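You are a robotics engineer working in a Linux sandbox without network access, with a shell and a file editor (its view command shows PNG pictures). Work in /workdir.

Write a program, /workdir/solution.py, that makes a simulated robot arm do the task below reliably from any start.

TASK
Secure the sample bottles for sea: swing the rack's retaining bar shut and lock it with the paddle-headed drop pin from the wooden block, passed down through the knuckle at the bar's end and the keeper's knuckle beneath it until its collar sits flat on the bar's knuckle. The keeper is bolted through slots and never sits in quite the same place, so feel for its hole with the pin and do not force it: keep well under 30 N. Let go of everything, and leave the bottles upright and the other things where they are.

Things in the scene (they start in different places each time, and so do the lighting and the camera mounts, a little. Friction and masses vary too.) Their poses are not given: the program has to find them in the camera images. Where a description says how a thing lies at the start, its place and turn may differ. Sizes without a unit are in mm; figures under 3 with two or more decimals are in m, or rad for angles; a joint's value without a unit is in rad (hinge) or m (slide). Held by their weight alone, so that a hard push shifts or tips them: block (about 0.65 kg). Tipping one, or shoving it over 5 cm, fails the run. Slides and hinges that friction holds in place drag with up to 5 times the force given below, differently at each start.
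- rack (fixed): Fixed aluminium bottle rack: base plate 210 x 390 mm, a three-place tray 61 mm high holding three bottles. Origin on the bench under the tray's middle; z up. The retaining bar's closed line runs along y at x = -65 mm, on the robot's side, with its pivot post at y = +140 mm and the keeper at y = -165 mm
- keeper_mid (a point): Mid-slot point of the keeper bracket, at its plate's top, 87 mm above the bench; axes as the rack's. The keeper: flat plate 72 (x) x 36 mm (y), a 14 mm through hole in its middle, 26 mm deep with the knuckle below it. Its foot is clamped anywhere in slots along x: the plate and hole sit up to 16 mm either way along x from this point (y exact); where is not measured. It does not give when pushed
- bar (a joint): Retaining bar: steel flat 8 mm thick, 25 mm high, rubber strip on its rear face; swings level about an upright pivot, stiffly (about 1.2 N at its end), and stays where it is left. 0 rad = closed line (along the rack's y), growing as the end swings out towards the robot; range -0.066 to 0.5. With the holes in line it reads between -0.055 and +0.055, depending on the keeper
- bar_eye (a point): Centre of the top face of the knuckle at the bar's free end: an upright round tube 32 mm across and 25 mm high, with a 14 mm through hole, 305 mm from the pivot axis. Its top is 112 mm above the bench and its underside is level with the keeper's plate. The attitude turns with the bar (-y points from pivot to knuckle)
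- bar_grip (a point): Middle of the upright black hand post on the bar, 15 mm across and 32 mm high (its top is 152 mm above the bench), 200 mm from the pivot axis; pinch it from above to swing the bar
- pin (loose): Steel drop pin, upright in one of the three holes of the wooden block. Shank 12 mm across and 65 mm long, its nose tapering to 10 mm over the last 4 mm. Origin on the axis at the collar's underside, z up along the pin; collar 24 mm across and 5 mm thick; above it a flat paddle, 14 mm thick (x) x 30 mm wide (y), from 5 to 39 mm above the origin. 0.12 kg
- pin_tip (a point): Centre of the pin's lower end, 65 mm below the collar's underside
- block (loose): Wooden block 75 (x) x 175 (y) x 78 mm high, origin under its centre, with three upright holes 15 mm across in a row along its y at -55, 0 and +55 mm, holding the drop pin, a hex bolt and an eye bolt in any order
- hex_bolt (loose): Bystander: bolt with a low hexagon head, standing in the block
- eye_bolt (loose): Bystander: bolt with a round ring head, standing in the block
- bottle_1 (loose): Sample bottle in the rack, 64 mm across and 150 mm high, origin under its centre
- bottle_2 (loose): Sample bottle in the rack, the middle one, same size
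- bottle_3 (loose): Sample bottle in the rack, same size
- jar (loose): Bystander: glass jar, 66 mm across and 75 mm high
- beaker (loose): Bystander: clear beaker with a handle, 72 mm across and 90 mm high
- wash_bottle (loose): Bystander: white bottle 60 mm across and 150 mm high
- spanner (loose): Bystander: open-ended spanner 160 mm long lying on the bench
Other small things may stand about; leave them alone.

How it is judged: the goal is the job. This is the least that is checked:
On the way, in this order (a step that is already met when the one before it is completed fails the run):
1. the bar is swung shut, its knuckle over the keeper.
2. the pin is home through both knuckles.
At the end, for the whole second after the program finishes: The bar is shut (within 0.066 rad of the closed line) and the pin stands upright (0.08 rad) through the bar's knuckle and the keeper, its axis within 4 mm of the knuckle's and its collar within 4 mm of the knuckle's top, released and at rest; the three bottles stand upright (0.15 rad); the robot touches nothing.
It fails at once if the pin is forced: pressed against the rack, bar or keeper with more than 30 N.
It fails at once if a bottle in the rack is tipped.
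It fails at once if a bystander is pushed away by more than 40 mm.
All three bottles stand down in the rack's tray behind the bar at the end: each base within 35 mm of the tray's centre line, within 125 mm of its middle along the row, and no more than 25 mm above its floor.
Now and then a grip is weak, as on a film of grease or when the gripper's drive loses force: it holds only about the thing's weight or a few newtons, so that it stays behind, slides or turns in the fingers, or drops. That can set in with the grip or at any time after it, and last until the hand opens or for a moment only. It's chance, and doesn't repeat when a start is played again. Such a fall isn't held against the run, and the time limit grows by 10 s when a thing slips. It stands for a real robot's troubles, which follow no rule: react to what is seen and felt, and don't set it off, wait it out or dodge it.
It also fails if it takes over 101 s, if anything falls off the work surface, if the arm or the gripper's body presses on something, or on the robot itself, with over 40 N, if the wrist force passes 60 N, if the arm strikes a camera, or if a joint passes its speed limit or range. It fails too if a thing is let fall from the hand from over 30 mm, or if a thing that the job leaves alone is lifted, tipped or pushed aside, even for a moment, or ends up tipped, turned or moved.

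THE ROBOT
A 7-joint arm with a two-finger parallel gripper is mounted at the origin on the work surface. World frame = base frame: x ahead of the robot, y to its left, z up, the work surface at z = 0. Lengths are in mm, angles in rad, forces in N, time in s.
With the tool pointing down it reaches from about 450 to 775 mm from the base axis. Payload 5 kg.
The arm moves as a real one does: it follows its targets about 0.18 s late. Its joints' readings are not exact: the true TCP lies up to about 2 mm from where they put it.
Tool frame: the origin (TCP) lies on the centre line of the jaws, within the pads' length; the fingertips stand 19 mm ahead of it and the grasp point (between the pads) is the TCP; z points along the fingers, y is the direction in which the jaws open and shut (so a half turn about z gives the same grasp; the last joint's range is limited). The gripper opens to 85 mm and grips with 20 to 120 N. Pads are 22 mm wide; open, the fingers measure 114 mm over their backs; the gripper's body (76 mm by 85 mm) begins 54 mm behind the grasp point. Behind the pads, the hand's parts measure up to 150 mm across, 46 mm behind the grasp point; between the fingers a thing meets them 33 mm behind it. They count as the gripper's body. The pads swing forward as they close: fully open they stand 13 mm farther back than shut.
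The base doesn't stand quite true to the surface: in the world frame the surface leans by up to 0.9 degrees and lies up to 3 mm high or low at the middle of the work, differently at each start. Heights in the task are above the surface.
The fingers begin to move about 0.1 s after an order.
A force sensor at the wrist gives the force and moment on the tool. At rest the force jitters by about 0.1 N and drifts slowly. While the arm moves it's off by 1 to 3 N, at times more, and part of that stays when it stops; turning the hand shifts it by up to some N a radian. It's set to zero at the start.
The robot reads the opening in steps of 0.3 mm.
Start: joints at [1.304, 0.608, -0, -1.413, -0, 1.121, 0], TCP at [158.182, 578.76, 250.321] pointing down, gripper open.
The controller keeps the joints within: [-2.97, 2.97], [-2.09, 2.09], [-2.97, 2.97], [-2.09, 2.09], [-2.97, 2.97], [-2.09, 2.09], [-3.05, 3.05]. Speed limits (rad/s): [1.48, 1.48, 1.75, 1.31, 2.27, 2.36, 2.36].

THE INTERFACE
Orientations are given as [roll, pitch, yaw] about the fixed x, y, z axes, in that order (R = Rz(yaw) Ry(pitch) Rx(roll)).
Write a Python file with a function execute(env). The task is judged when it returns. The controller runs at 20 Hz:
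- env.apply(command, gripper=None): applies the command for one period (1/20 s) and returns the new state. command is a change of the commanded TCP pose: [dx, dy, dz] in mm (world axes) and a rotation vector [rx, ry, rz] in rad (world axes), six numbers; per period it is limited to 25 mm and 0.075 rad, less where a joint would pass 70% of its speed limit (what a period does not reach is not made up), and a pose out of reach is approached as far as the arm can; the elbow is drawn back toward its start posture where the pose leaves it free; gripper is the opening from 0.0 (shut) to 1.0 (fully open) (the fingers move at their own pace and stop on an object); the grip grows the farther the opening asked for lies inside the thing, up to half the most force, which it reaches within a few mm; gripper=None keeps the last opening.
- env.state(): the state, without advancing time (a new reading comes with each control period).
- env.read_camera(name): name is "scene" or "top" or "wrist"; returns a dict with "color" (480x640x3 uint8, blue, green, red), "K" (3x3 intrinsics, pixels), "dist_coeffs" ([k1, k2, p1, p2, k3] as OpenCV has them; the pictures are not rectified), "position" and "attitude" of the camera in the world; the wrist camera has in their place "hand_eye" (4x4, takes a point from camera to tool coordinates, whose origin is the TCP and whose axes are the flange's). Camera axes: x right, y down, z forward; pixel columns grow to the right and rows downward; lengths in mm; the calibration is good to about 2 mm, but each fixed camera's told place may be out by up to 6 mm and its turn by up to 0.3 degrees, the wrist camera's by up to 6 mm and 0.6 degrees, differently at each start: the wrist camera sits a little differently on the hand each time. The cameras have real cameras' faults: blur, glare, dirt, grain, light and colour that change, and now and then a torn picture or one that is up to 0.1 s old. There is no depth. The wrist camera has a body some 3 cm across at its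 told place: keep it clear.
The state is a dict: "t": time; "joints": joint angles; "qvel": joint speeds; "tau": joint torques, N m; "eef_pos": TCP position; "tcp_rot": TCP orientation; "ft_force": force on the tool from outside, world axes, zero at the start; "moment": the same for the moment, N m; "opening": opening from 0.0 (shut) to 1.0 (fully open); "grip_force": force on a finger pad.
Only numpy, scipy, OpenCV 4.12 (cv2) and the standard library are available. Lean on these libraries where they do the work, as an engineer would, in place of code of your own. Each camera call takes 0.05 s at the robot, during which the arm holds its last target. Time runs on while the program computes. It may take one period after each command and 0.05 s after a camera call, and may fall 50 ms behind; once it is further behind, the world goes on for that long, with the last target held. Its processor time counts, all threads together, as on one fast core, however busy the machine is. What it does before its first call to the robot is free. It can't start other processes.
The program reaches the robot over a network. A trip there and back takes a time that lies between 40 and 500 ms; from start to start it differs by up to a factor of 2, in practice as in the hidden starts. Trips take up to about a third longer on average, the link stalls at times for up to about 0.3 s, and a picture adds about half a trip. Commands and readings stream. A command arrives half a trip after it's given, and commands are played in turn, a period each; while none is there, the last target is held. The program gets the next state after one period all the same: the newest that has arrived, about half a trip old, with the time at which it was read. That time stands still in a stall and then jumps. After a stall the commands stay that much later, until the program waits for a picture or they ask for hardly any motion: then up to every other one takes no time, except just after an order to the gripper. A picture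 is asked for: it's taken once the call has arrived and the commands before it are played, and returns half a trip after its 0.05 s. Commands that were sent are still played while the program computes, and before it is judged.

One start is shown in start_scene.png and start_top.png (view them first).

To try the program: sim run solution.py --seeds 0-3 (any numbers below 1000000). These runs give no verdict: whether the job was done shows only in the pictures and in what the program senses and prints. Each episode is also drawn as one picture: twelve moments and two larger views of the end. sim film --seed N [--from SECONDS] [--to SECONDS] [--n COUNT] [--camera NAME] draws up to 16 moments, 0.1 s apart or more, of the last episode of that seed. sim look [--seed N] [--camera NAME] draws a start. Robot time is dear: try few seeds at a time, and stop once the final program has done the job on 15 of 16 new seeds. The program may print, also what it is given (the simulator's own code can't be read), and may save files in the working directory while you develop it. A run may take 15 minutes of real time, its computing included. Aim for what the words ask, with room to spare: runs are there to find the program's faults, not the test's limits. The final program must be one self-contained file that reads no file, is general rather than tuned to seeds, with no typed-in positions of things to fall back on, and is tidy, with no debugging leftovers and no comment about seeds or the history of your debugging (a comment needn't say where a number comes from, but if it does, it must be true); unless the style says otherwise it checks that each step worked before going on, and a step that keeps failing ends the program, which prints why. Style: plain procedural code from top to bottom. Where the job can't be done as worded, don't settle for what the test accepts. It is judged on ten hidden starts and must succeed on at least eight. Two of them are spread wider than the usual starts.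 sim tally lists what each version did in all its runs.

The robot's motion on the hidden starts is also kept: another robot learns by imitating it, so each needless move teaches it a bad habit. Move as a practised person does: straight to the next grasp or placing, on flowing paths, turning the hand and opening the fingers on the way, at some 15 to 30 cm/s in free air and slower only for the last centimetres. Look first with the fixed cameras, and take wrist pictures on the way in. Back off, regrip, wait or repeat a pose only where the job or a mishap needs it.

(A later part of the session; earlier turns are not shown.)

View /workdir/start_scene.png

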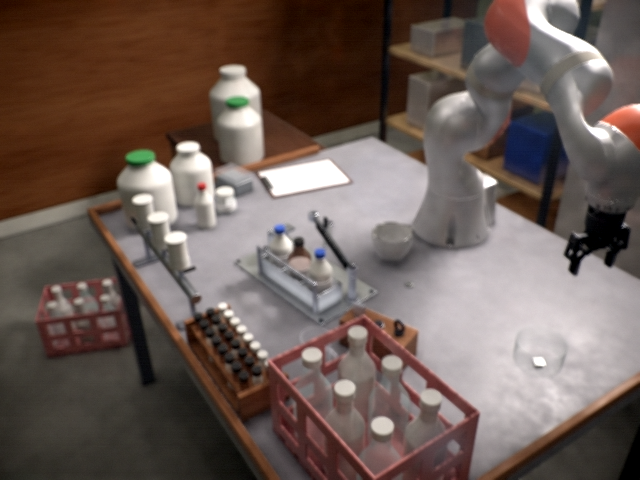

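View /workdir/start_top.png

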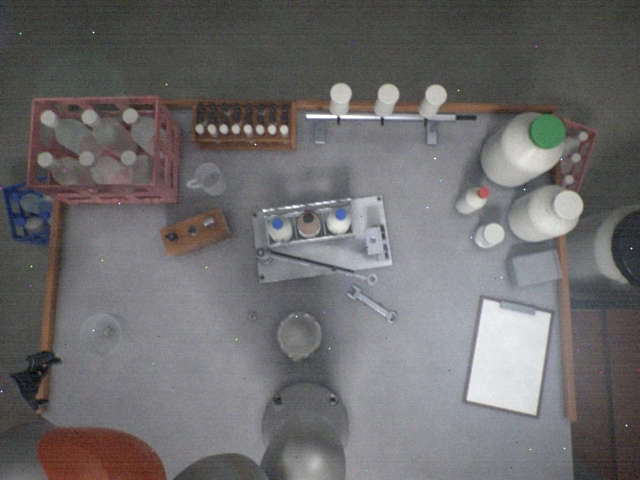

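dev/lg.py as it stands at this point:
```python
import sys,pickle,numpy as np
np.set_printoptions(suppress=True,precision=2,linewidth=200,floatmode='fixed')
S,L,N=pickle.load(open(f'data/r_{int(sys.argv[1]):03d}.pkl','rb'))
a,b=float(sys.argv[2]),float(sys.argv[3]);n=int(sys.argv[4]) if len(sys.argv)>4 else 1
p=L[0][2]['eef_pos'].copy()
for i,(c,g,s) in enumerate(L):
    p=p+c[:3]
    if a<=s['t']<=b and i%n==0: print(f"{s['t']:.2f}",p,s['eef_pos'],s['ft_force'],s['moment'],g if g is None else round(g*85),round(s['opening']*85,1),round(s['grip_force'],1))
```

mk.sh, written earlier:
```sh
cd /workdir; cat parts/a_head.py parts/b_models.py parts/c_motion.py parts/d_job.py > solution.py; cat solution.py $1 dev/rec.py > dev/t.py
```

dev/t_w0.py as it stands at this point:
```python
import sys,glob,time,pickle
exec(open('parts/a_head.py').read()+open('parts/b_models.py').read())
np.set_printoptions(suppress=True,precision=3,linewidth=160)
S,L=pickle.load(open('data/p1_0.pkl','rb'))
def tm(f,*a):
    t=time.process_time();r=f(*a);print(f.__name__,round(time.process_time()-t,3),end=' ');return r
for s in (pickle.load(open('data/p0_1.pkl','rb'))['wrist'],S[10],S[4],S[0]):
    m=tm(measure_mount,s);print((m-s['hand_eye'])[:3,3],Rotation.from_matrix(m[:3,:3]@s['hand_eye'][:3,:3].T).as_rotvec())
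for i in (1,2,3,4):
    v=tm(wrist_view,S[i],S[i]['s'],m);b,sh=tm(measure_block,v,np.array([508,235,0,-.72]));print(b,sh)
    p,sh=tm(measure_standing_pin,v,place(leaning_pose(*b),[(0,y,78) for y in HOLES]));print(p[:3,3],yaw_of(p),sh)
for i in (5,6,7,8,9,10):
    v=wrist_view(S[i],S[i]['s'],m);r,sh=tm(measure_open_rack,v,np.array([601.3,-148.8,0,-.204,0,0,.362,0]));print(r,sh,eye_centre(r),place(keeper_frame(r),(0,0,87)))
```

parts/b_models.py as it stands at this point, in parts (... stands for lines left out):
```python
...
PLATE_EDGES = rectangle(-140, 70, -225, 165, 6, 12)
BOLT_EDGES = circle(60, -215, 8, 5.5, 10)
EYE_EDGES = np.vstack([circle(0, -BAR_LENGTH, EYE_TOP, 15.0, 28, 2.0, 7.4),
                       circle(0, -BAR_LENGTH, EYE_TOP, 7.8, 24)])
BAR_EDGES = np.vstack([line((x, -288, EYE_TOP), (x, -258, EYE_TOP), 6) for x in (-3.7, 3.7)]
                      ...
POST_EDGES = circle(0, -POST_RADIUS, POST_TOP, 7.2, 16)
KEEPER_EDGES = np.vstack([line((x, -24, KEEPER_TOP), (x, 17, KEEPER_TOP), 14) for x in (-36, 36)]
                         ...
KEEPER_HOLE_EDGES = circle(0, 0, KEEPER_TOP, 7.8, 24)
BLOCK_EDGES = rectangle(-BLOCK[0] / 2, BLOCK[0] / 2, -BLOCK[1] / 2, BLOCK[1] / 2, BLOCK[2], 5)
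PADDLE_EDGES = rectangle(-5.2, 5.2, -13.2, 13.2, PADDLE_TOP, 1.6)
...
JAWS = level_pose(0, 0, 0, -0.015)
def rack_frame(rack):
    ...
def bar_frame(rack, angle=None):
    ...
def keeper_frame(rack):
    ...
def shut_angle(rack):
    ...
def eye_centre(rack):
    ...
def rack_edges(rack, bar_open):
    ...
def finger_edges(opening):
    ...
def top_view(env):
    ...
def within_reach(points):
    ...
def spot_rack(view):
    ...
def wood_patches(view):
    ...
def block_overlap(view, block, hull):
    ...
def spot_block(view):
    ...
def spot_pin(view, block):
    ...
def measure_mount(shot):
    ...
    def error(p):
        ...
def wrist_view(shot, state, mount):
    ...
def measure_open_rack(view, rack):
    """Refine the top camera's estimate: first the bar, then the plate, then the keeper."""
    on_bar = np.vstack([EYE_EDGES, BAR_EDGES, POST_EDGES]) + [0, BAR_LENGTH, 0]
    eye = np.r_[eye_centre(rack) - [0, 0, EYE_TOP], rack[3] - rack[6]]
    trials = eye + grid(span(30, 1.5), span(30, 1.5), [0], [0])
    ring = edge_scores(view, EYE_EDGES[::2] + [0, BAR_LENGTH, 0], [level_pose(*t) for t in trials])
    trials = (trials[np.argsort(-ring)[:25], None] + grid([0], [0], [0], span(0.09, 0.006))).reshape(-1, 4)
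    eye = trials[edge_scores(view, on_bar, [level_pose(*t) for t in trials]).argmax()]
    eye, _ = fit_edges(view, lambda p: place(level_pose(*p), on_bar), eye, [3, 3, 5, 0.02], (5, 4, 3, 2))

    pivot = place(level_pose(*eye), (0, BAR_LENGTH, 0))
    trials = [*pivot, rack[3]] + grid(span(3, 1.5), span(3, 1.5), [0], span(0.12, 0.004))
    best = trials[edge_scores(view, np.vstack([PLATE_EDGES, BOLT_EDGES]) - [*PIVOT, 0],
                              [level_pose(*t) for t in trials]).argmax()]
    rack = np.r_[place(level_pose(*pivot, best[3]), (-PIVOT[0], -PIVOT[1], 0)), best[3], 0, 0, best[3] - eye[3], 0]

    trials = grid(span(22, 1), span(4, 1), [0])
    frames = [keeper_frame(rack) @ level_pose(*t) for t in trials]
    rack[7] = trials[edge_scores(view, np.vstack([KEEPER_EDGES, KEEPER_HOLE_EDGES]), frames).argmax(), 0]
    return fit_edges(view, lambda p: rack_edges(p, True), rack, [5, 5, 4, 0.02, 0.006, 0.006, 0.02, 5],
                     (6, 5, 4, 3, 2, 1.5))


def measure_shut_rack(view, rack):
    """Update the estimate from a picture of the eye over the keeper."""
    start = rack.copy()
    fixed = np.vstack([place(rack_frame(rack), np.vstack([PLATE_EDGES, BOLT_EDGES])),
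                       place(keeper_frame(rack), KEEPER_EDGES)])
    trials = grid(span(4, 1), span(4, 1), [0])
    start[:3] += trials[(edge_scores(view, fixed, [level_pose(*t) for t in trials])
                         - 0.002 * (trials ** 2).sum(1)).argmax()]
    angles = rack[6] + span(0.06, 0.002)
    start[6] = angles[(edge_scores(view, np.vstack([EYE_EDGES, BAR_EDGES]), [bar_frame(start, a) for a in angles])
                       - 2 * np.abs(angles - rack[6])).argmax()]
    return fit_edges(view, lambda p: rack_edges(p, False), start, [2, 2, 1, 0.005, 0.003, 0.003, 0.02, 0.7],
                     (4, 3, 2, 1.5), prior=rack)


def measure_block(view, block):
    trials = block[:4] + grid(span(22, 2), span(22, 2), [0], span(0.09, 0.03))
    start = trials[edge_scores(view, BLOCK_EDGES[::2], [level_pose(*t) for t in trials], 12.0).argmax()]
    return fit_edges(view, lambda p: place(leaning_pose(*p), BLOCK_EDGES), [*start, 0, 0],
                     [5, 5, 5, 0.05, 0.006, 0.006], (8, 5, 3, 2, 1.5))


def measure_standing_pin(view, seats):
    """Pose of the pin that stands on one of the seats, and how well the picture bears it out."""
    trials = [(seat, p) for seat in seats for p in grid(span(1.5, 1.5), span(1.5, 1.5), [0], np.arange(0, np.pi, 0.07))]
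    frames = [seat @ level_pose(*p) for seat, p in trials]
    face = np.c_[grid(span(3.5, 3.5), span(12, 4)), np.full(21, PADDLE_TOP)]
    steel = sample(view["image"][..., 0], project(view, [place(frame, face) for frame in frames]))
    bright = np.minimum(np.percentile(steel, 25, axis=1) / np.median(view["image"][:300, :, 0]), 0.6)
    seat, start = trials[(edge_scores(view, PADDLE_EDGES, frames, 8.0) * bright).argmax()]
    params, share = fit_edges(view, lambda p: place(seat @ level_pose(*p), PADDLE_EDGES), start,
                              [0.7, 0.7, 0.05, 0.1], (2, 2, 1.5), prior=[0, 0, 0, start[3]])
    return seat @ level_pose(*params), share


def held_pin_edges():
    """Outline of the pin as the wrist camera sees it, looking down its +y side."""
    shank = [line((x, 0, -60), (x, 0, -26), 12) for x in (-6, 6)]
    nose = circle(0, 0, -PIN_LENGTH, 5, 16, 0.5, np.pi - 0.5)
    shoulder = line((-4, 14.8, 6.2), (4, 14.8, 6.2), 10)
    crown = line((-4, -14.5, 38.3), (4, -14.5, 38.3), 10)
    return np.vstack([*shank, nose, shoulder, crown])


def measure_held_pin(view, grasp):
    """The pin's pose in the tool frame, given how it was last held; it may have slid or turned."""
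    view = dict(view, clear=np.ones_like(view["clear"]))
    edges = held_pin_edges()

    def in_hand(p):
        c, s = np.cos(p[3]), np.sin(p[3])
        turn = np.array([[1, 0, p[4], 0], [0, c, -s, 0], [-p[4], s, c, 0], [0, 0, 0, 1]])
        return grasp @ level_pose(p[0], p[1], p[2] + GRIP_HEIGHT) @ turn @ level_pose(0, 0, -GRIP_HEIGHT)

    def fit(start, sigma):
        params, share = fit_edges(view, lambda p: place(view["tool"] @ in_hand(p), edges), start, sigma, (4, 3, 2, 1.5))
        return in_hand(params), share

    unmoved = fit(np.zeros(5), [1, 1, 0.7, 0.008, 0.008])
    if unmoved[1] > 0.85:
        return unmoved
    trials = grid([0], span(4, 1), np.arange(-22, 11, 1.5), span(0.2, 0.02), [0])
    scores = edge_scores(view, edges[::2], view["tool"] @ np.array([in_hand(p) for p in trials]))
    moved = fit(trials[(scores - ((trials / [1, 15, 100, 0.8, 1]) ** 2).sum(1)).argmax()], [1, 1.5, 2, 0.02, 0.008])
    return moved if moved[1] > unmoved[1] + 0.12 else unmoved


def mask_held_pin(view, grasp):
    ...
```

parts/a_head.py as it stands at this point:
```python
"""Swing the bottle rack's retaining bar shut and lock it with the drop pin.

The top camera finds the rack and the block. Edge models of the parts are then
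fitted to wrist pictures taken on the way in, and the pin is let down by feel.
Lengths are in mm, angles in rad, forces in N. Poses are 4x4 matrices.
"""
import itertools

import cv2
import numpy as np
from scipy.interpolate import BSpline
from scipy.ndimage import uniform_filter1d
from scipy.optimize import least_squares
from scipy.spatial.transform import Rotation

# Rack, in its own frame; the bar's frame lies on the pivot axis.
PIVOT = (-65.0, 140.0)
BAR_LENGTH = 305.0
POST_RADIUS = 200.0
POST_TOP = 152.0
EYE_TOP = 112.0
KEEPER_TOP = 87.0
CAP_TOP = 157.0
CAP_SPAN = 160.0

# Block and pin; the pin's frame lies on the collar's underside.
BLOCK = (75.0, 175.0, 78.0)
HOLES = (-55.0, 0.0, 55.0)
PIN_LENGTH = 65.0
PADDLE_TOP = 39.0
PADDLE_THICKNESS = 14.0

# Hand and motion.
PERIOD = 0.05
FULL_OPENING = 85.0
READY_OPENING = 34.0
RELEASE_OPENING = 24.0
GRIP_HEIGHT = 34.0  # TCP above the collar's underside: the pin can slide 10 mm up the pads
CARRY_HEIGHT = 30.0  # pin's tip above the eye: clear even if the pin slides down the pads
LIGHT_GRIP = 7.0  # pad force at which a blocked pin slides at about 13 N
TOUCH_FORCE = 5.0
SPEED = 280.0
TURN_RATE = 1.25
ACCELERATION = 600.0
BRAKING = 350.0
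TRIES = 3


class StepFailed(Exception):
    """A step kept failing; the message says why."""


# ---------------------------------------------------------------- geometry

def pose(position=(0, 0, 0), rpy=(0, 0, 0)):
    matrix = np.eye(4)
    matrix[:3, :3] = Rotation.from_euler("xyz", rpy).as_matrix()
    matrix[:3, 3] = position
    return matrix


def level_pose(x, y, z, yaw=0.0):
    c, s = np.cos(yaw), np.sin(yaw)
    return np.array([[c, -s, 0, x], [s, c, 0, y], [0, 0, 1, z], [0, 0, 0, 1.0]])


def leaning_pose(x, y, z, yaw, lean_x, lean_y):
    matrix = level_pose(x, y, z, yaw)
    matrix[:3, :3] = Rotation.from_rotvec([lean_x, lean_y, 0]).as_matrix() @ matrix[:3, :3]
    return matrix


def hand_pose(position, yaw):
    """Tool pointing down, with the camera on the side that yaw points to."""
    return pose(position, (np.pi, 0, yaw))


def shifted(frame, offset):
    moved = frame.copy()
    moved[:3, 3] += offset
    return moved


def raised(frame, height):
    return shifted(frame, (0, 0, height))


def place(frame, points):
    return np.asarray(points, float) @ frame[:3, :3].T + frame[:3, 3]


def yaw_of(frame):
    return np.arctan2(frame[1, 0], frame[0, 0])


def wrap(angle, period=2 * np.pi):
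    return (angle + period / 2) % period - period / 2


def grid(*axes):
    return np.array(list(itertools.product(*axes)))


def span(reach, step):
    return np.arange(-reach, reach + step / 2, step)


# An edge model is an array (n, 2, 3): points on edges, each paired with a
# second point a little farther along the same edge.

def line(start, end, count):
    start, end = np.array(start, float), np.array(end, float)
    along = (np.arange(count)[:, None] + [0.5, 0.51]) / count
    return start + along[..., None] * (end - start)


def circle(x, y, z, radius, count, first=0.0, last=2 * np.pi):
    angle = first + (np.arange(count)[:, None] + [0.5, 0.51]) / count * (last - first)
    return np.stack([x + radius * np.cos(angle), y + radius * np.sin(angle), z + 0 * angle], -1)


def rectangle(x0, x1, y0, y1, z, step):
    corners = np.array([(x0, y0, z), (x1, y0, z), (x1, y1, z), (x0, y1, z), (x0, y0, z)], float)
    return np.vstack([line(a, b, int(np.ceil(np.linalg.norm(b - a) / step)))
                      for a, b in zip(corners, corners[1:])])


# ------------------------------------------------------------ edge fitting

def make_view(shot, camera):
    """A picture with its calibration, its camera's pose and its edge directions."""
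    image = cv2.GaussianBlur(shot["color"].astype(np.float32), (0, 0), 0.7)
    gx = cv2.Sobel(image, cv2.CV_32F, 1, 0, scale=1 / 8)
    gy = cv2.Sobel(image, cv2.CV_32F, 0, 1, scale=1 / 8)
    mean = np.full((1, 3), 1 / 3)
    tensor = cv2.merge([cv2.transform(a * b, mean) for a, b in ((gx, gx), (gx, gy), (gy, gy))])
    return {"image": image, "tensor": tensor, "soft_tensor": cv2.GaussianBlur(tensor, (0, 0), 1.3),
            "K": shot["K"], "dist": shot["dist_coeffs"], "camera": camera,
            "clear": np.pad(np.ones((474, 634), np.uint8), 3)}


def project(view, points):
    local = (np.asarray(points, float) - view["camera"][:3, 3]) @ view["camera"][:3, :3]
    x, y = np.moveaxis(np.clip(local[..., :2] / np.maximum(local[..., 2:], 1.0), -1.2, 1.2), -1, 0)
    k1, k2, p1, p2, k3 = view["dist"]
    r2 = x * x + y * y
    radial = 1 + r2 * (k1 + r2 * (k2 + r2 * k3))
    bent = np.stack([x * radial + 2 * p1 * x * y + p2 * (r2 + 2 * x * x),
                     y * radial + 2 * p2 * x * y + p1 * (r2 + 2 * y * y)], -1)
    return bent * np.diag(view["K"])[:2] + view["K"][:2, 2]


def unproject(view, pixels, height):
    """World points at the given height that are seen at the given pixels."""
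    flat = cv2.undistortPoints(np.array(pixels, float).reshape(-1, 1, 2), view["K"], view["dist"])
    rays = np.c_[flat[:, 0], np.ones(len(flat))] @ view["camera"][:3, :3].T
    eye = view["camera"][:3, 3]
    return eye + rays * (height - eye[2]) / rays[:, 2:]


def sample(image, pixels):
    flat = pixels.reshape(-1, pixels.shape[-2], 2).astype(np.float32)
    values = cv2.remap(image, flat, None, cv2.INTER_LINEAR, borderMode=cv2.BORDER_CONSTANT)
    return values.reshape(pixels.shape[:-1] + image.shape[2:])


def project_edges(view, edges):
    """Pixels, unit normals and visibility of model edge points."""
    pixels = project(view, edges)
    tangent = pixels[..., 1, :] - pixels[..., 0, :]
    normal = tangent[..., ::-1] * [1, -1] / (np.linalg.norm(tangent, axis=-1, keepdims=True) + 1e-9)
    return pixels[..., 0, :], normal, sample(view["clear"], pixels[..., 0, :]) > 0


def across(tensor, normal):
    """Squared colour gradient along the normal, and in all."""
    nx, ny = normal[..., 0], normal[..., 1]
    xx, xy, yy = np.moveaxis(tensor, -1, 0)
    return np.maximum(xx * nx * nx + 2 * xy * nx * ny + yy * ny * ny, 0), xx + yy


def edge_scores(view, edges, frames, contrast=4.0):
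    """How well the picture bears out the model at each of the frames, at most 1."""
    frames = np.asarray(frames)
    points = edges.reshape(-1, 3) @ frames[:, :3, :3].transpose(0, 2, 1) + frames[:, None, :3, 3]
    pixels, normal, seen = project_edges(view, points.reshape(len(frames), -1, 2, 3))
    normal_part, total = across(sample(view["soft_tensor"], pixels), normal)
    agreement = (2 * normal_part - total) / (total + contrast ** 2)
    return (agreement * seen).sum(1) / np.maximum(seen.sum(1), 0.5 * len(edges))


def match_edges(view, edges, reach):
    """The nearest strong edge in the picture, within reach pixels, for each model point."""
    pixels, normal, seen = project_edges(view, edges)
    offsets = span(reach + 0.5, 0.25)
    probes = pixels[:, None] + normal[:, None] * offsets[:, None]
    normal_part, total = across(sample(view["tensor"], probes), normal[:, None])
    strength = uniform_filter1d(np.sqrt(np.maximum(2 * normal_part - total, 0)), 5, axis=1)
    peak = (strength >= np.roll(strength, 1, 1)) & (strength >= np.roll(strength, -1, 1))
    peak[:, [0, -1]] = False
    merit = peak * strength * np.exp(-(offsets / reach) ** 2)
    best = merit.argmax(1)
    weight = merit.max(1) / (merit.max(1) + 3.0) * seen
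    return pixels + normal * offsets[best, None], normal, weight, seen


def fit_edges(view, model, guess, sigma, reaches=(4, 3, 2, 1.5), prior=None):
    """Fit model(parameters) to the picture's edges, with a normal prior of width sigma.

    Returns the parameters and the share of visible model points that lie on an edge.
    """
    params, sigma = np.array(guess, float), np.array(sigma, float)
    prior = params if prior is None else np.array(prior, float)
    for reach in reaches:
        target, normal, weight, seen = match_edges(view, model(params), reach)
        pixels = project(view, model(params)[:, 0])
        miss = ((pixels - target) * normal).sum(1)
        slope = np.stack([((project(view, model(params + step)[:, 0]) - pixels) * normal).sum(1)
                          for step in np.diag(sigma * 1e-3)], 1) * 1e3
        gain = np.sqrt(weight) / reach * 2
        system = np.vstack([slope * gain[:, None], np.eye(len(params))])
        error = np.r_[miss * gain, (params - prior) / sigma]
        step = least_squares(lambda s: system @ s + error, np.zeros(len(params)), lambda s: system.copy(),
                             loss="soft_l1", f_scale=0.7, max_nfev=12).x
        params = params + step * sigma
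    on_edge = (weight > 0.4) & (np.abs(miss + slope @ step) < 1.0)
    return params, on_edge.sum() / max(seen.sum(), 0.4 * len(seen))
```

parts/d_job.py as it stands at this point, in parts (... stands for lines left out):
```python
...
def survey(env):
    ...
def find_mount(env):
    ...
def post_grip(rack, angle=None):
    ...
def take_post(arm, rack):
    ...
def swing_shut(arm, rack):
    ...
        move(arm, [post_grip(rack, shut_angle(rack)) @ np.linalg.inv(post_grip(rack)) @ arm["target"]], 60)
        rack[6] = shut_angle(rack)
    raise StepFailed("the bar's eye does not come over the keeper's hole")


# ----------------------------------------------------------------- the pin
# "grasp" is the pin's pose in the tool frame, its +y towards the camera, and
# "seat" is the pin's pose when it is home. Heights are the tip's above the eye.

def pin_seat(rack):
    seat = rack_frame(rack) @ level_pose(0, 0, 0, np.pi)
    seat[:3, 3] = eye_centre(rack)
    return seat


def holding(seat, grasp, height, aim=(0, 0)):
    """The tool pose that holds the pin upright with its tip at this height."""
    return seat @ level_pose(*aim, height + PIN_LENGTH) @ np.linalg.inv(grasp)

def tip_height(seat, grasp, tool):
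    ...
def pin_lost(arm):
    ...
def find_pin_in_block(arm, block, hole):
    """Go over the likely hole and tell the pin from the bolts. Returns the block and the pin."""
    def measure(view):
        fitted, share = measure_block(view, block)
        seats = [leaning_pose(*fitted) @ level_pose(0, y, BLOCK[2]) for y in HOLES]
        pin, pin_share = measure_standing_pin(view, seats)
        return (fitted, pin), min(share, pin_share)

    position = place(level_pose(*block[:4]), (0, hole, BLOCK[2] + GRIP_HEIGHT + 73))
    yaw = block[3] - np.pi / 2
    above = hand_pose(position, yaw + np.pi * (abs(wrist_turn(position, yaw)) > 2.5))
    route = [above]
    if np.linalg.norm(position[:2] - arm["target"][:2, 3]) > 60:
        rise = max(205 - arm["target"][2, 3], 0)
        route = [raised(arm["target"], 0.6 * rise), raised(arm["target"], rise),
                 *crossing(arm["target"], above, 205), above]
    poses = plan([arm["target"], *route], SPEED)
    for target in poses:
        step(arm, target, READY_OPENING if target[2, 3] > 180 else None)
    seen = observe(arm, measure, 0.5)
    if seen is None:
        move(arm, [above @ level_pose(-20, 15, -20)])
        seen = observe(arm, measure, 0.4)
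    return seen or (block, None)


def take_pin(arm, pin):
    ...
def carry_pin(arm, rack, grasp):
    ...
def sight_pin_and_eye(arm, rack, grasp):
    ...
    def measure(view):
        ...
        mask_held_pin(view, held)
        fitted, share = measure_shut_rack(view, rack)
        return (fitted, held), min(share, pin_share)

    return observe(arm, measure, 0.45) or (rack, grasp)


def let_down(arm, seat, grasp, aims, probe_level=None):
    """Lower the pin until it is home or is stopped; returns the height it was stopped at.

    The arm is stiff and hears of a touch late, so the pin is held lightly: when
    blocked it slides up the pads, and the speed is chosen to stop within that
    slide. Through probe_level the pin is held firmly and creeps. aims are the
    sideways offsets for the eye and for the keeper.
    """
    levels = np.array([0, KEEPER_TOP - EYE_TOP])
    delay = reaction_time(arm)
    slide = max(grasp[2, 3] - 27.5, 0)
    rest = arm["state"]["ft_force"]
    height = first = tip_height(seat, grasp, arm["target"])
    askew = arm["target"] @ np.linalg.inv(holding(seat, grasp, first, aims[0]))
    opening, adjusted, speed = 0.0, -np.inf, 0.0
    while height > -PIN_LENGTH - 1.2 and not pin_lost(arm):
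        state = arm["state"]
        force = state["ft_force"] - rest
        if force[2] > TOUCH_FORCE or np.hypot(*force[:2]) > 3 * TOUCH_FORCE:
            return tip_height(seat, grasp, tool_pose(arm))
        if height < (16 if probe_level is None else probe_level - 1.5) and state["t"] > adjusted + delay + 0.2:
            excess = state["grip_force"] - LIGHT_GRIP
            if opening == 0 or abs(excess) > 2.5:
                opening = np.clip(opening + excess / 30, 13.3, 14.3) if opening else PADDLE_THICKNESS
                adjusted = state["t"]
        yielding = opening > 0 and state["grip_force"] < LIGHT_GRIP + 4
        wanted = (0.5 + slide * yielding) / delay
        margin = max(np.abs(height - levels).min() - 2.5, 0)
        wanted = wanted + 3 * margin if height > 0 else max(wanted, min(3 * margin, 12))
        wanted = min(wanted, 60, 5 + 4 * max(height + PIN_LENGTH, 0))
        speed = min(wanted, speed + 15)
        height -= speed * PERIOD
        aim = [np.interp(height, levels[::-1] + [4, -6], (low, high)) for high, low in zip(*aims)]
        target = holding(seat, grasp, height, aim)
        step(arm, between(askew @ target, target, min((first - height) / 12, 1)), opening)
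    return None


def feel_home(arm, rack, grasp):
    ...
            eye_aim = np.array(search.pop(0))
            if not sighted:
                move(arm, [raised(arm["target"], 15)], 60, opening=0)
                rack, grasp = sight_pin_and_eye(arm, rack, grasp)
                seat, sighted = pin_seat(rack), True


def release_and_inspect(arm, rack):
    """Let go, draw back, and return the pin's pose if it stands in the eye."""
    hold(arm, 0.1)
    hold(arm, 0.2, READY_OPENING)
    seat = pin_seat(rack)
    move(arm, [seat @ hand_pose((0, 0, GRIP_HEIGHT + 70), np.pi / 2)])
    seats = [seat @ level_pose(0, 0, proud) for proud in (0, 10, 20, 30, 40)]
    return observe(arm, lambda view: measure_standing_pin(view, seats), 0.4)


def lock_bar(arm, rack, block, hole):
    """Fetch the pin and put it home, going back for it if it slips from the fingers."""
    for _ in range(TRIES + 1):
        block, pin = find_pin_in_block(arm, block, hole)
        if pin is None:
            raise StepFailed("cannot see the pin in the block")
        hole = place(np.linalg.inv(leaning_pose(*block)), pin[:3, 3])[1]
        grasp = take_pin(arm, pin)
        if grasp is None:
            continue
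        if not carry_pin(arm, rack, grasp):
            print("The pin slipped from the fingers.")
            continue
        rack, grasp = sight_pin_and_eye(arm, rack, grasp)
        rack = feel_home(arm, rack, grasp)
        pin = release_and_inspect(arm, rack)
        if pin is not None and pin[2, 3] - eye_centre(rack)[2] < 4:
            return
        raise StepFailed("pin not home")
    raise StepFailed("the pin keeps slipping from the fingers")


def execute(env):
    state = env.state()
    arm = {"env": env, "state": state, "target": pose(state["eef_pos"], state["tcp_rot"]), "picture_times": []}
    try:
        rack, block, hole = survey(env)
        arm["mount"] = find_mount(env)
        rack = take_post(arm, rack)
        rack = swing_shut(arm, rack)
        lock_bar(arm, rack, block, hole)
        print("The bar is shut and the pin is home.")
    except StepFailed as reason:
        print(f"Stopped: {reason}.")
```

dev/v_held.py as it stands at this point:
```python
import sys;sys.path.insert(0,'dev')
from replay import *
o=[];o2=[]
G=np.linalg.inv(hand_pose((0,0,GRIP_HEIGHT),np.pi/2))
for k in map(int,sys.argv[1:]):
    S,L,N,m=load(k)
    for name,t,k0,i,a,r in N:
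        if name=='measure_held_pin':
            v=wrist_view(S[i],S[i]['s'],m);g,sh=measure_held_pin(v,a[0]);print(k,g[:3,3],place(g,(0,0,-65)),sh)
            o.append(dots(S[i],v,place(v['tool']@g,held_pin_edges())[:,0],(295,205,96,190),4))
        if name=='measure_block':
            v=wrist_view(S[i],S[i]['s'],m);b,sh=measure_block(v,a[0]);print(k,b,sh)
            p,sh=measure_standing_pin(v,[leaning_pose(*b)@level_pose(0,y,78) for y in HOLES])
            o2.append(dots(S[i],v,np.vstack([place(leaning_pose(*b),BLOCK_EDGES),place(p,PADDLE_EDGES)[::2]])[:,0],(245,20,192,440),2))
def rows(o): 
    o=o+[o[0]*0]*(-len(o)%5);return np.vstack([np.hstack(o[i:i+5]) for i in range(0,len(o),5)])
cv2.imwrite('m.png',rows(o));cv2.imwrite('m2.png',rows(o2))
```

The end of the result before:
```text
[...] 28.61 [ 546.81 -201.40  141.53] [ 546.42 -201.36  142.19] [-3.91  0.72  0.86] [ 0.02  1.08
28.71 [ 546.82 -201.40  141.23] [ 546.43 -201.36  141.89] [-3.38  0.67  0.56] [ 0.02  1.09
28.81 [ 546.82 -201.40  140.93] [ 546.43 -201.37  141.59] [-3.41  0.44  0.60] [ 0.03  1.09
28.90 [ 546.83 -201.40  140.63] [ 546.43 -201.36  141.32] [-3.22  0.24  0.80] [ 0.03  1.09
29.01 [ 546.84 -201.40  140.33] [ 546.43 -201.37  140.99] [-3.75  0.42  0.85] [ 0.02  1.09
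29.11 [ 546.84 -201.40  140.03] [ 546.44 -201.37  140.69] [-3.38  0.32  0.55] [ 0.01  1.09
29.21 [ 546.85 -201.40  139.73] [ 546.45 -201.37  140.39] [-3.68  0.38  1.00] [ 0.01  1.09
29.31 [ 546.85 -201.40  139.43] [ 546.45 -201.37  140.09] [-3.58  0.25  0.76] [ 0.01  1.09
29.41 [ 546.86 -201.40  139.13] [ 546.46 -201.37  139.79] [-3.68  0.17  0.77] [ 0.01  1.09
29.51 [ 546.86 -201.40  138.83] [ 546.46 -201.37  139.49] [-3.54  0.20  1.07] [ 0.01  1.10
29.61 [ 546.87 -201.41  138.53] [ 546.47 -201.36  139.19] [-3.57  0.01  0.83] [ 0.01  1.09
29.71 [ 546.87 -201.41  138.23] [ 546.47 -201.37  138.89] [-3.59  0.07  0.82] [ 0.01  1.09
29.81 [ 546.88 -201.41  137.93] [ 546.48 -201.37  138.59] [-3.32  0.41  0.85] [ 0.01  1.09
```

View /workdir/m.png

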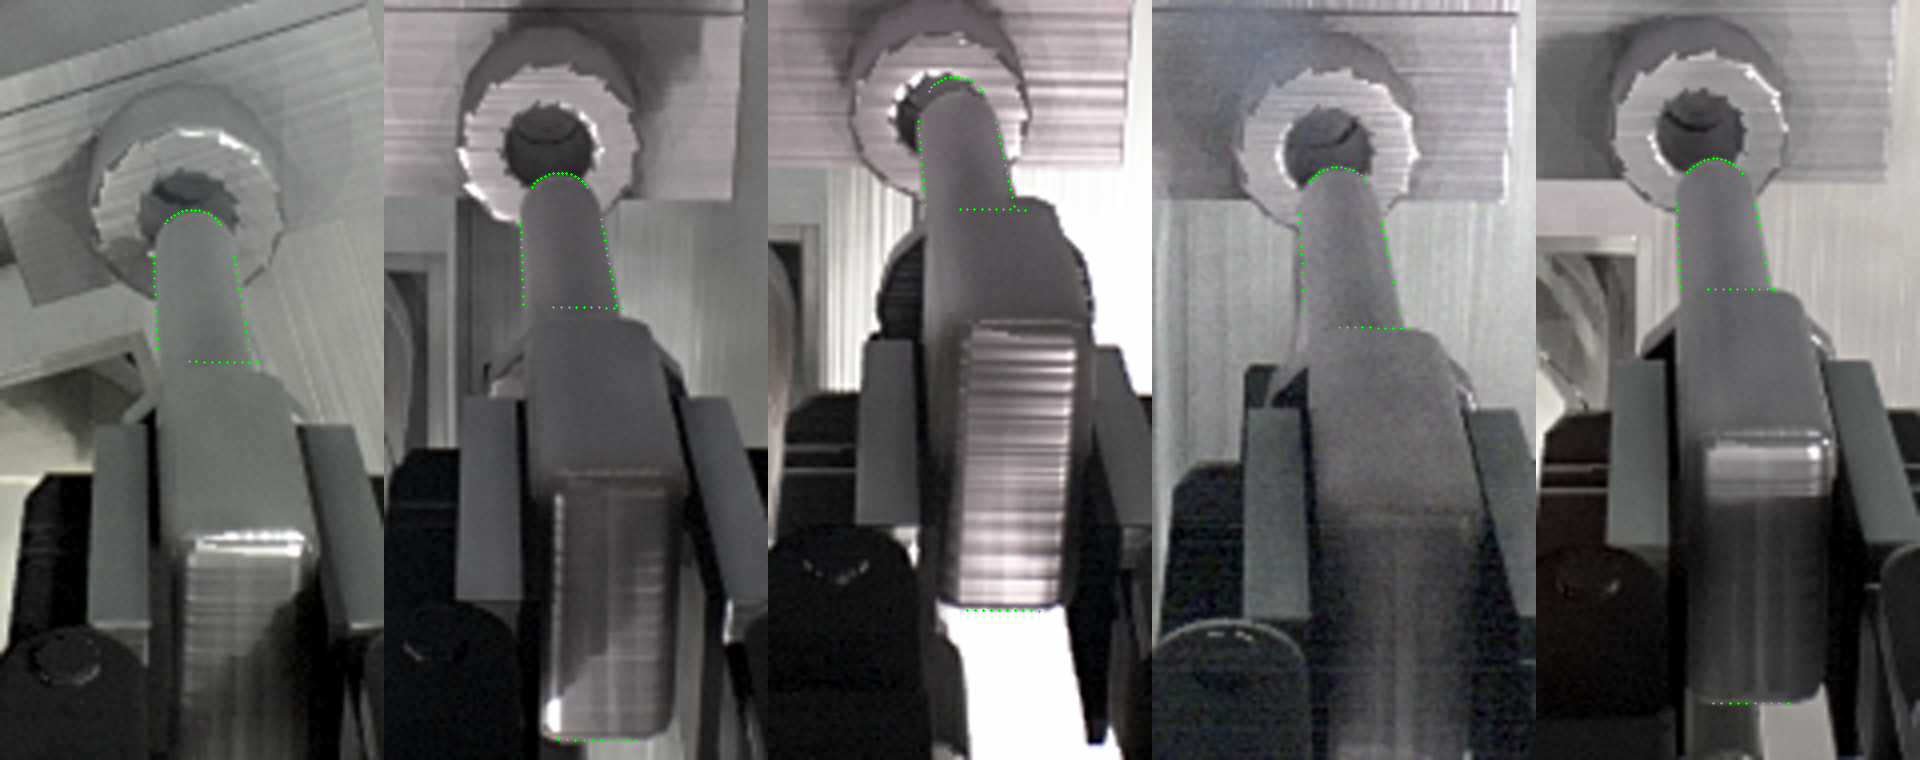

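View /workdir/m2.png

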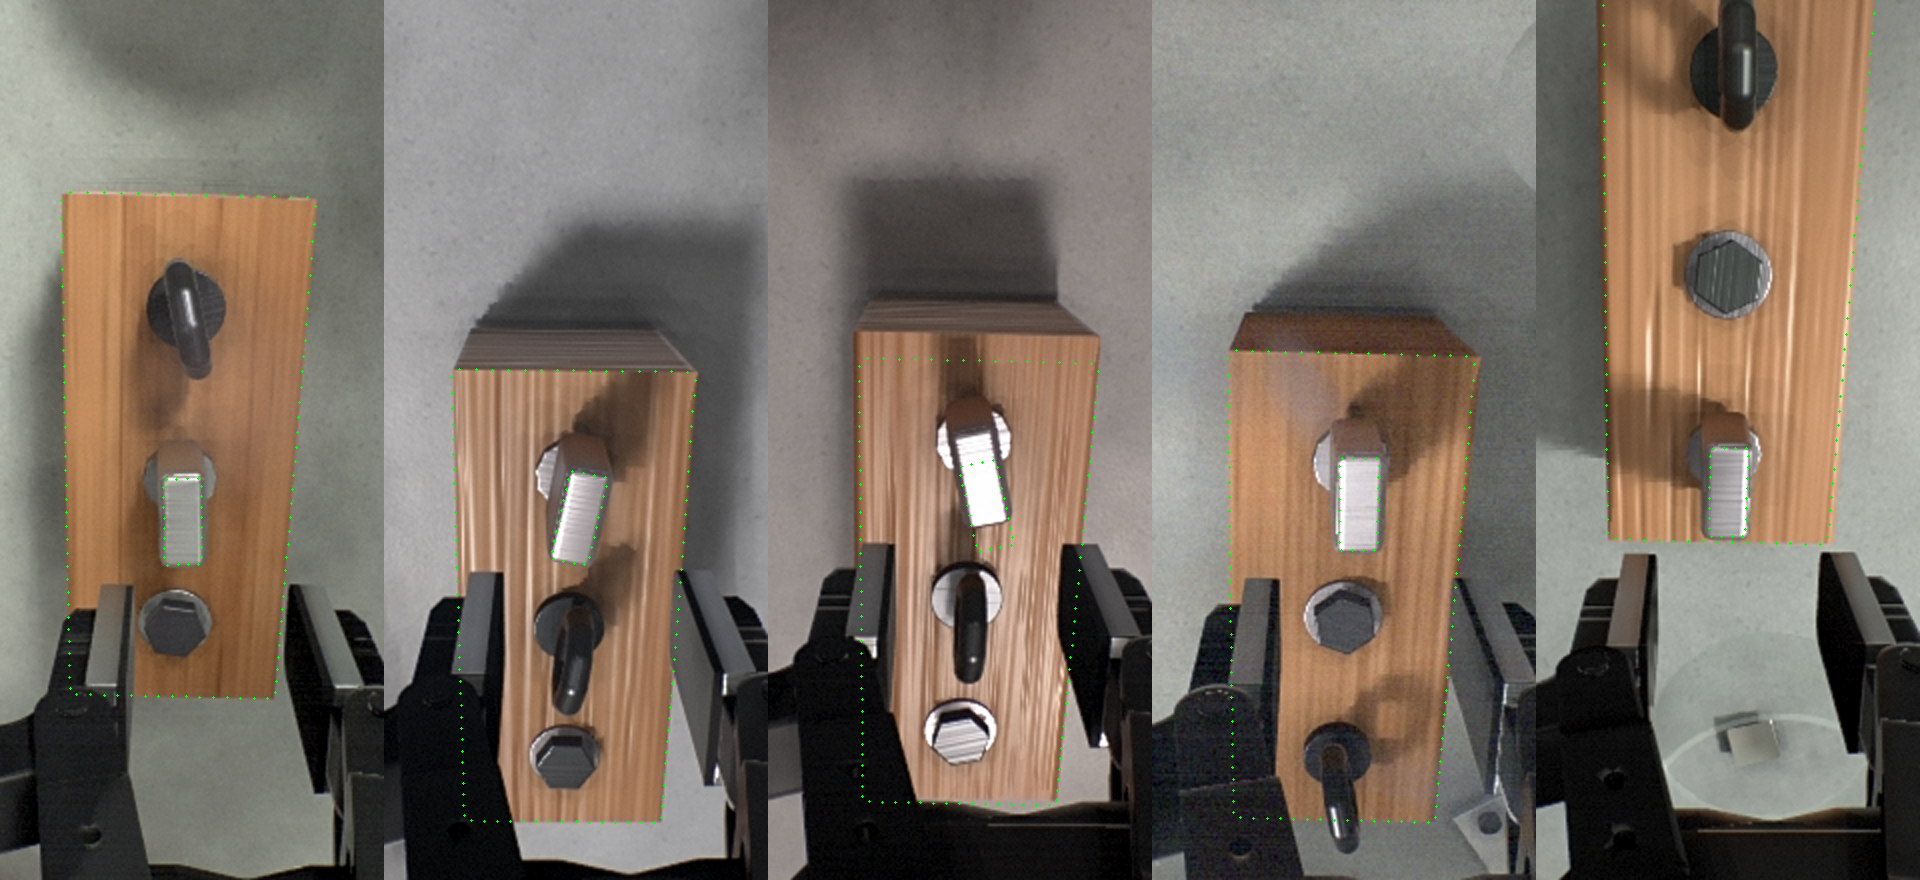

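```bash
cd /workdir; python3 dev/lg.py 1 29.8 32.5 2 | cut -c1-90; python3 - <<'E'
s=open('parts/b_models.py').read()
a=s.index('def measure_block');b=s.index('def measure_standing_pin')
s=s[:a]+'''def measure_block(view, block):
    """Block estimate [x, y, z, yaw, lean_x, lean_y], refined; its lean is the bench's."""
    half_x, half_y = BLOCK[0] / 2, BLOCK[1] / 2
    sides = np.vstack([line((x, -half_y, BLOCK[2]), (x, half_y, BLOCK[2]), 18) for x in (-half_x, half_x)])
    ends = np.vstack([line((-half_x, y, BLOCK[2]), (half_x, y, BLOCK[2]), 12) for y in (-half_y, half_y)])
    frame = leaning_pose(*block)
    trials = grid(span(20, 1.25), [0], span(8, 4), span(0.09, 0.015))
    scores = edge_scores(view, sides, frame @ np.array([level_pose(*t) for t in trials]), 15.0)
    leaders = np.argsort(-scores)[:12]
    trials = (trials[leaders, None] + grid([0], span(20, 1), span(2, 2), [0])).reshape(-1, 4)
    scores = (scores[leaders].repeat(len(trials) // len(leaders))
              + edge_scores(view, ends, frame @ np.array([level_pose(*t) for t in trials]), 8.0))
    best = frame @ level_pose(*trials[scores.argmax()])
    return fit_edges(view, lambda p: place(leaning_pose(*p), BLOCK_EDGES), [*best[:3, 3], yaw_of(best), *block[4:]],
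                     [5, 5, 5, 0.05, 0.002, 0.002], (5, 3, 2, 1.5))


'''+s[b:]
s=s.replace("shoulder = line((-4, 14.8, 6.2), (4, 14.8, 6.2), 10)","shoulder = line((-5, 14.0, 6.5), (5, 14.0, 6.5), 10)")
s=s.replace("[5, 5, 4, 0.02, 0.006, 0.006, 0.02, 5]","[5, 5, 4, 0.02, 0.004, 0.004, 0.02, 5]").replace("[2, 2, 1, 0.005, 0.003, 0.003, 0.02, 0.7]","[2, 2, 1, 0.005, 0.002, 0.002, 0.02, 0.7]")
s=s.replace("trials / [1, 15, 100, 0.8, 1]","trials / [1, 20, 100, 0.5, 1]").replace("grid([0], span(4, 1), np.arange(-22, 11, 1.5), span(0.2, 0.02), [0])","grid([0], span(6, 1), np.arange(-22, 11, 1.5), span(0.15, 0.015), [0])")
s=s.replace("unmoved[1] > 0.85","unmoved[1] > 0.72")
open('parts/b_models.py','w').write(s)

s=open('parts/a_head.py').read()
a=s.index('GRIP_HEIGHT =');b=s.index('SPEED =')
s=s[:a]+'''GRIP_HEIGHT = 29.0  # TCP above the collar's underside
CARRY_HEIGHT = 31.0  # pin's tip above the eye: clear even if the pin slides down the pads
TOUCH_FORCE = 3.5
JAM_FORCE = 9.0
LEAD = 0.7  # how far a command may run ahead near a surface; the arm gives about 25 N/mm
DEPTH_DOUBT = 1.8  # how far a surface may lie from where the pictures put it
'''+s[b:]
open('parts/a_head.py','w').write(s)

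s=open('parts/d_job.py').read()
a=s.index('def let_down');b=s.index('def release_and_inspect')
s=s[:a]+'''def let_down(arm, seat, grasp, aims, rest):
    """Lower the pin until it touches something; returns the tip's height then, or None.

    The arm is stiff and hears of a touch late. So until the readings show the
    pin past a surface that it could land on, the command stays within LEAD of
    them. aims are the sideways offsets for the eye and for the keeper, and rest
    is the wrist force with the pin hanging free.
    """
    creep = 0.95 * LEAD / reaction_time(arm)
    height = first = tip_height(seat, grasp, arm["target"])
    askew = arm["target"] @ np.linalg.inv(holding(seat, grasp, first, aims[0]))
    speed = 0.0
    for _ in range(1200):
        felt = tip_height(seat, grasp, tool_pose(arm))
        surface = max((level for level in LEVELS if felt > level - DEPTH_DOUBT), default=None)
        if surface is None or pin_lost(arm):
            break
        force = arm["state"]["ft_force"] - rest
        near = felt < surface + DEPTH_DOUBT + 0.5
        if force[2] > (TOUCH_FORCE if near else JAM_FORCE) or np.hypot(*force[:2]) > 1.6 * JAM_FORCE:
            step(arm, holding(seat, grasp, felt + 0.2, aim_at(aims, height)))
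            return felt
        above = max(height - surface - DEPTH_DOUBT, 0)
        speed = min(creep + 4 * above, 70 if height > 0 else 30, speed + 8)
        height = min(height, max(height - speed * PERIOD, min(felt, surface + DEPTH_DOUBT) - LEAD))
        target = holding(seat, grasp, height, aim_at(aims, height))
        step(arm, between(askew @ target, target, min((first - height) / 15, 1)))
    return None


def aim_at(aims, height):
    share = np.clip((-6 - height) / 15, 0, 1)
    return aims[0] + share * (aims[1] - aims[0])


def feel_home(arm, rack, grasp):
    """Pass the pin through both knuckles, feeling about for a hole that it misses."""
    eye_search = [(0, 0), (0, 2), (0, -2), (2, 0), (-2, 0), (0, 4), (0, -4), (2, 2.5), (-2, -2.5), (2, -2.5), (-2, 2.5)]
    keeper_search = [(2.5, 0), (-2.5, 0), (0, 1.5), (0, -1.5), (5, 0), (-5, 0), (7.5, 0), (-7.5, 0), (10, 0), (-10, 0)]
    seat, rest = pin_seat(rack), arm["state"]["ft_force"]
    aims = np.array([(0, 0), place(np.linalg.inv(seat) @ keeper_frame(rack), (0, 0, KEEPER_TOP))[:2]])
    sighted_aims, jams = aims.copy(), 0
    ready = holding(seat, grasp, CARRY_HEIGHT)
    if np.linalg.norm(ready[:3, 3] - arm["target"][:3, 3]) > 7:
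        move(arm, [ready], 80)
    while True:
        stopped = let_down(arm, seat, grasp, aims, rest)
        if stopped is None or stopped < LEVELS[2] + 4:
            return rack
        sideways = (seat[:3, :3].T @ (arm["state"]["ft_force"] - rest))[:2]
        level = min(LEVELS, key=lambda level: abs(level - stopped))
        if level - stopped > DEPTH_DOUBT or (stopped - level > 5 and stopped < 0):
            # Binding in a bore: give way to the side.
            jams += 1
            if jams > 2 * TRIES:
                raise StepFailed("the pin binds in the knuckles")
            aims[:] = aim_at(aims, stopped) + 0.6 * sideways / max(np.linalg.norm(sideways), 1)
            height = stopped + 0.5
        else:
            # Resting on a known surface, which gives the tip's true height.
            search = keeper_search if level else eye_search
            if not search:
                raise StepFailed("the pin does not find the hole in the " + ("keeper" if level else "bar's eye"))
            grasp = grasp @ level_pose(0, 0, level - stopped)
            aims[:] = sighted_aims[1] + search.pop(0) if level else sighted_aims + search.pop(0)
            sighted_aims[1] = aims[1] if not level and False else sighted_aims[1]
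            height = level + 1.2
        move(arm, [raised(arm["target"], 1.2), holding(seat, grasp, height, aim_at(aims, height))], 20)
        hold(arm, reaction_time(arm) + 0.1)


'''+s[b:]
s=s.replace('''# "seat" is the pin's pose when it is home. Heights are the tip's above the eye.
''','''# "seat" is the pin's pose when it is home. Heights are the tip's above the eye.

# The tip's height when it meets the eye, when it meets the keeper, and when the pin is home.
LEVELS = (0.0, KEEPER_TOP - EYE_TOP, -PIN_LENGTH)

''')
s=s.replace('''        lock_bar(arm, rack, block, hole)
''','''        bench = place(rack_frame(rack), place(np.linalg.inv(rack_frame(rack)), block[:3]) * [1, 1, 0])
        lock_bar(arm, rack, np.r_[bench, block[3], rack[4:6]], hole)
''')
s=s.replace("    seen = observe(arm, measure, 0.5)\n    if seen is None:\n        move(arm, [above @ level_pose(-20, 15, -20)])\n        seen = observe(arm, measure, 0.4)","    seen = observe(arm, measure, 0.65)\n    if seen is None:\n        move(arm, [above @ level_pose(-20, 15, -20)])\n        seen = observe(arm, measure, 0.55)")
open('parts/d_job.py','w').write(s)
s=open('dev/v_held.py').read()
s=s.replace("b,sh=measure_block(v,a[0])","b,sh=measure_block(v,np.r_[a[0],0,0][:6])")
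open('dev/v_held.py','w').write(s)
E
sh dev/mk.sh; python3 dev/v_held.py 1 2 3 4 5
```

View /workdir/m.png

```text
29.81 [ 546.88 -201.41  137.93] [ 546.48 -201.37  138.59] [-3.32  0.41  0.85] [ 0.01  1.09
29.91 [ 546.88 -201.41  137.63] [ 546.48 -201.38  138.29] [-3.38  0.41  0.67] [ 0.01  1.09
30.00 [ 546.89 -201.41  137.33] [ 546.48 -201.38  138.02] [-3.46  0.45  0.86] [ 0.01  1.10
30.11 [ 546.89 -201.41  137.03] [ 546.49 -201.37  137.69] [-3.68  0.46  0.74] [ 0.00  1.10
30.21 [ 546.90 -201.41  136.73] [ 546.50 -201.38  137.39] [-3.82  0.34  0.45] [ 0.00  1.10
30.31 [ 546.90 -201.41  136.43] [ 546.51 -201.38  137.10] [-4.30  0.65  3.79] [ 0.06  1.23
30.40 [ 546.90 -201.41  136.43] [ 546.55 -201.39  137.00] [-5.92  1.01 10.78] [ 0.20  1.63
30.51 [ 546.90 -201.41  136.43] [ 546.60 -201.40  136.91] [-7.79  1.78 17.34] [ 0.36  2.03
30.61 [ 546.90 -201.41  136.43] [ 546.61 -201.41  136.88] [-8.27  2.28 19.93] [ 0.42  2.19
30.71 [ 546.90 -201.41  136.43] [ 546.62 -201.41  136.86] [-8.16  2.12 20.80] [0.44 2.22 0
30.81 [ 546.90 -201.41  136.43] [ 546.62 -201.41  136.86] [-8.56  2.24 21.11] [0.45 2.27 0
30.91 [ 546.90 -201.41  136.43] [ 546.62 -201.42  136.86] [-8.51  2.11 21.28] [0.45 2.28 0
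31.01 [ 546.90 -201.41  137.34] [ 546.63 -201.41  136.86] [-8.63  2.31 21.42] [ 0.46  2.27
31.11 [ 546.90 -201.41  138.41] [ 546.60 -201.40  136.89] [-8.01  2.26 18.27] [0.41 2.15 0
31.21 [ 546.90 -201.41  138.43] [ 546.54 -201.38  137.12] [-4.39  0.54  1.35] [ 0.06  1.35
31.31 [ 546.90 -201.41  138.43] [ 546.47 -201.35  137.56] [-3.19 -0.06 -2.69] [-0.03  1.02
31.41 [ 546.90 -201.41  138.43] [ 546.47 -201.36  137.95] [-3.23  0.38 -2.52] [-0.03  1.02
31.50 [ 546.90 -201.41  138.43] [ 546.46 -201.36  138.10] [-3.24  0.39 -2.72] [-0.03  1.02
31.61 [ 546.90 -201.41  138.43] [ 546.46 -201.35  138.16] [-3.03  0.15 -2.40] [-0.03  1.01
31.71 [ 546.90 -201.41  138.43] [ 546.46 -201.35  138.19] [-3.02  0.29 -2.64] [-0.03  1.01
31.81 [ 546.90 -201.41  138.43] [ 546.46 -201.35  138.19] [-2.85  0.26 -2.95] [-0.04  1.00
31.91 [ 546.90 -201.41  138.43] [ 546.46 -201.36  138.20] [-2.97  0.27 -2.65] [-0.04  1.00
32.01 [ 546.90 -201.41  138.43] [ 546.46 -201.36  138.19] [-2.85  0.23 -2.73] [-0.04  0.99
32.11 [ 546.90 -201.41  138.43] [ 546.47 -201.36  138.20] [-2.92  0.11 -2.64] [-0.04  0.98
32.21 [ 546.90 -201.41  138.43] [ 546.47 -201.35  138.20] [-2.82  0.13 -2.80] [-0.05  0.97
32.31 [ 546.90 -201.41  138.43] [ 546.48 -201.36  138.20] [-2.68  0.07 -2.78] [-0.05  0.96
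32.41 [ 546.90 -201.41  138.43] [ 546.48 -201.36  138.20] [-2.92  0.04 -2.61] [-0.06  0.96
1 [413.123 204.135  -5.779  -0.563   0.     -0.   ] 0.961038961038961
1 [-0.096  0.164 29.195] [-0.106  0.394 94.195] 0.7666666666666667
2 [438.938 414.676  -2.853  -0.192   0.007  -0.   ] 0.96875
2 [ 0.    -0.315 34.786] [-0.05  -0.387 99.786] 0.8
3 [386.869 333.292  -0.462   0.152   0.037   0.   ] 0.8888888888888888
3 [ 5.663  0.912 38.47 ] [  8.862  -0.079 103.391] 0.7166666666666667
4 [542.966 197.556   1.666  -0.63   -0.001   0.001] 0.7575757575757576
4 [ 1.477 -0.451 31.957] [ 2.995 -0.703 96.939] 0.8333333333333334
5 [418.019 417.022  -4.768   0.737  -0.     -0.   ] 0.9647058823529412
5 [ 0.723  0.347 31.357] [ 0.508  0.336 96.357] 0.8666666666666667
```

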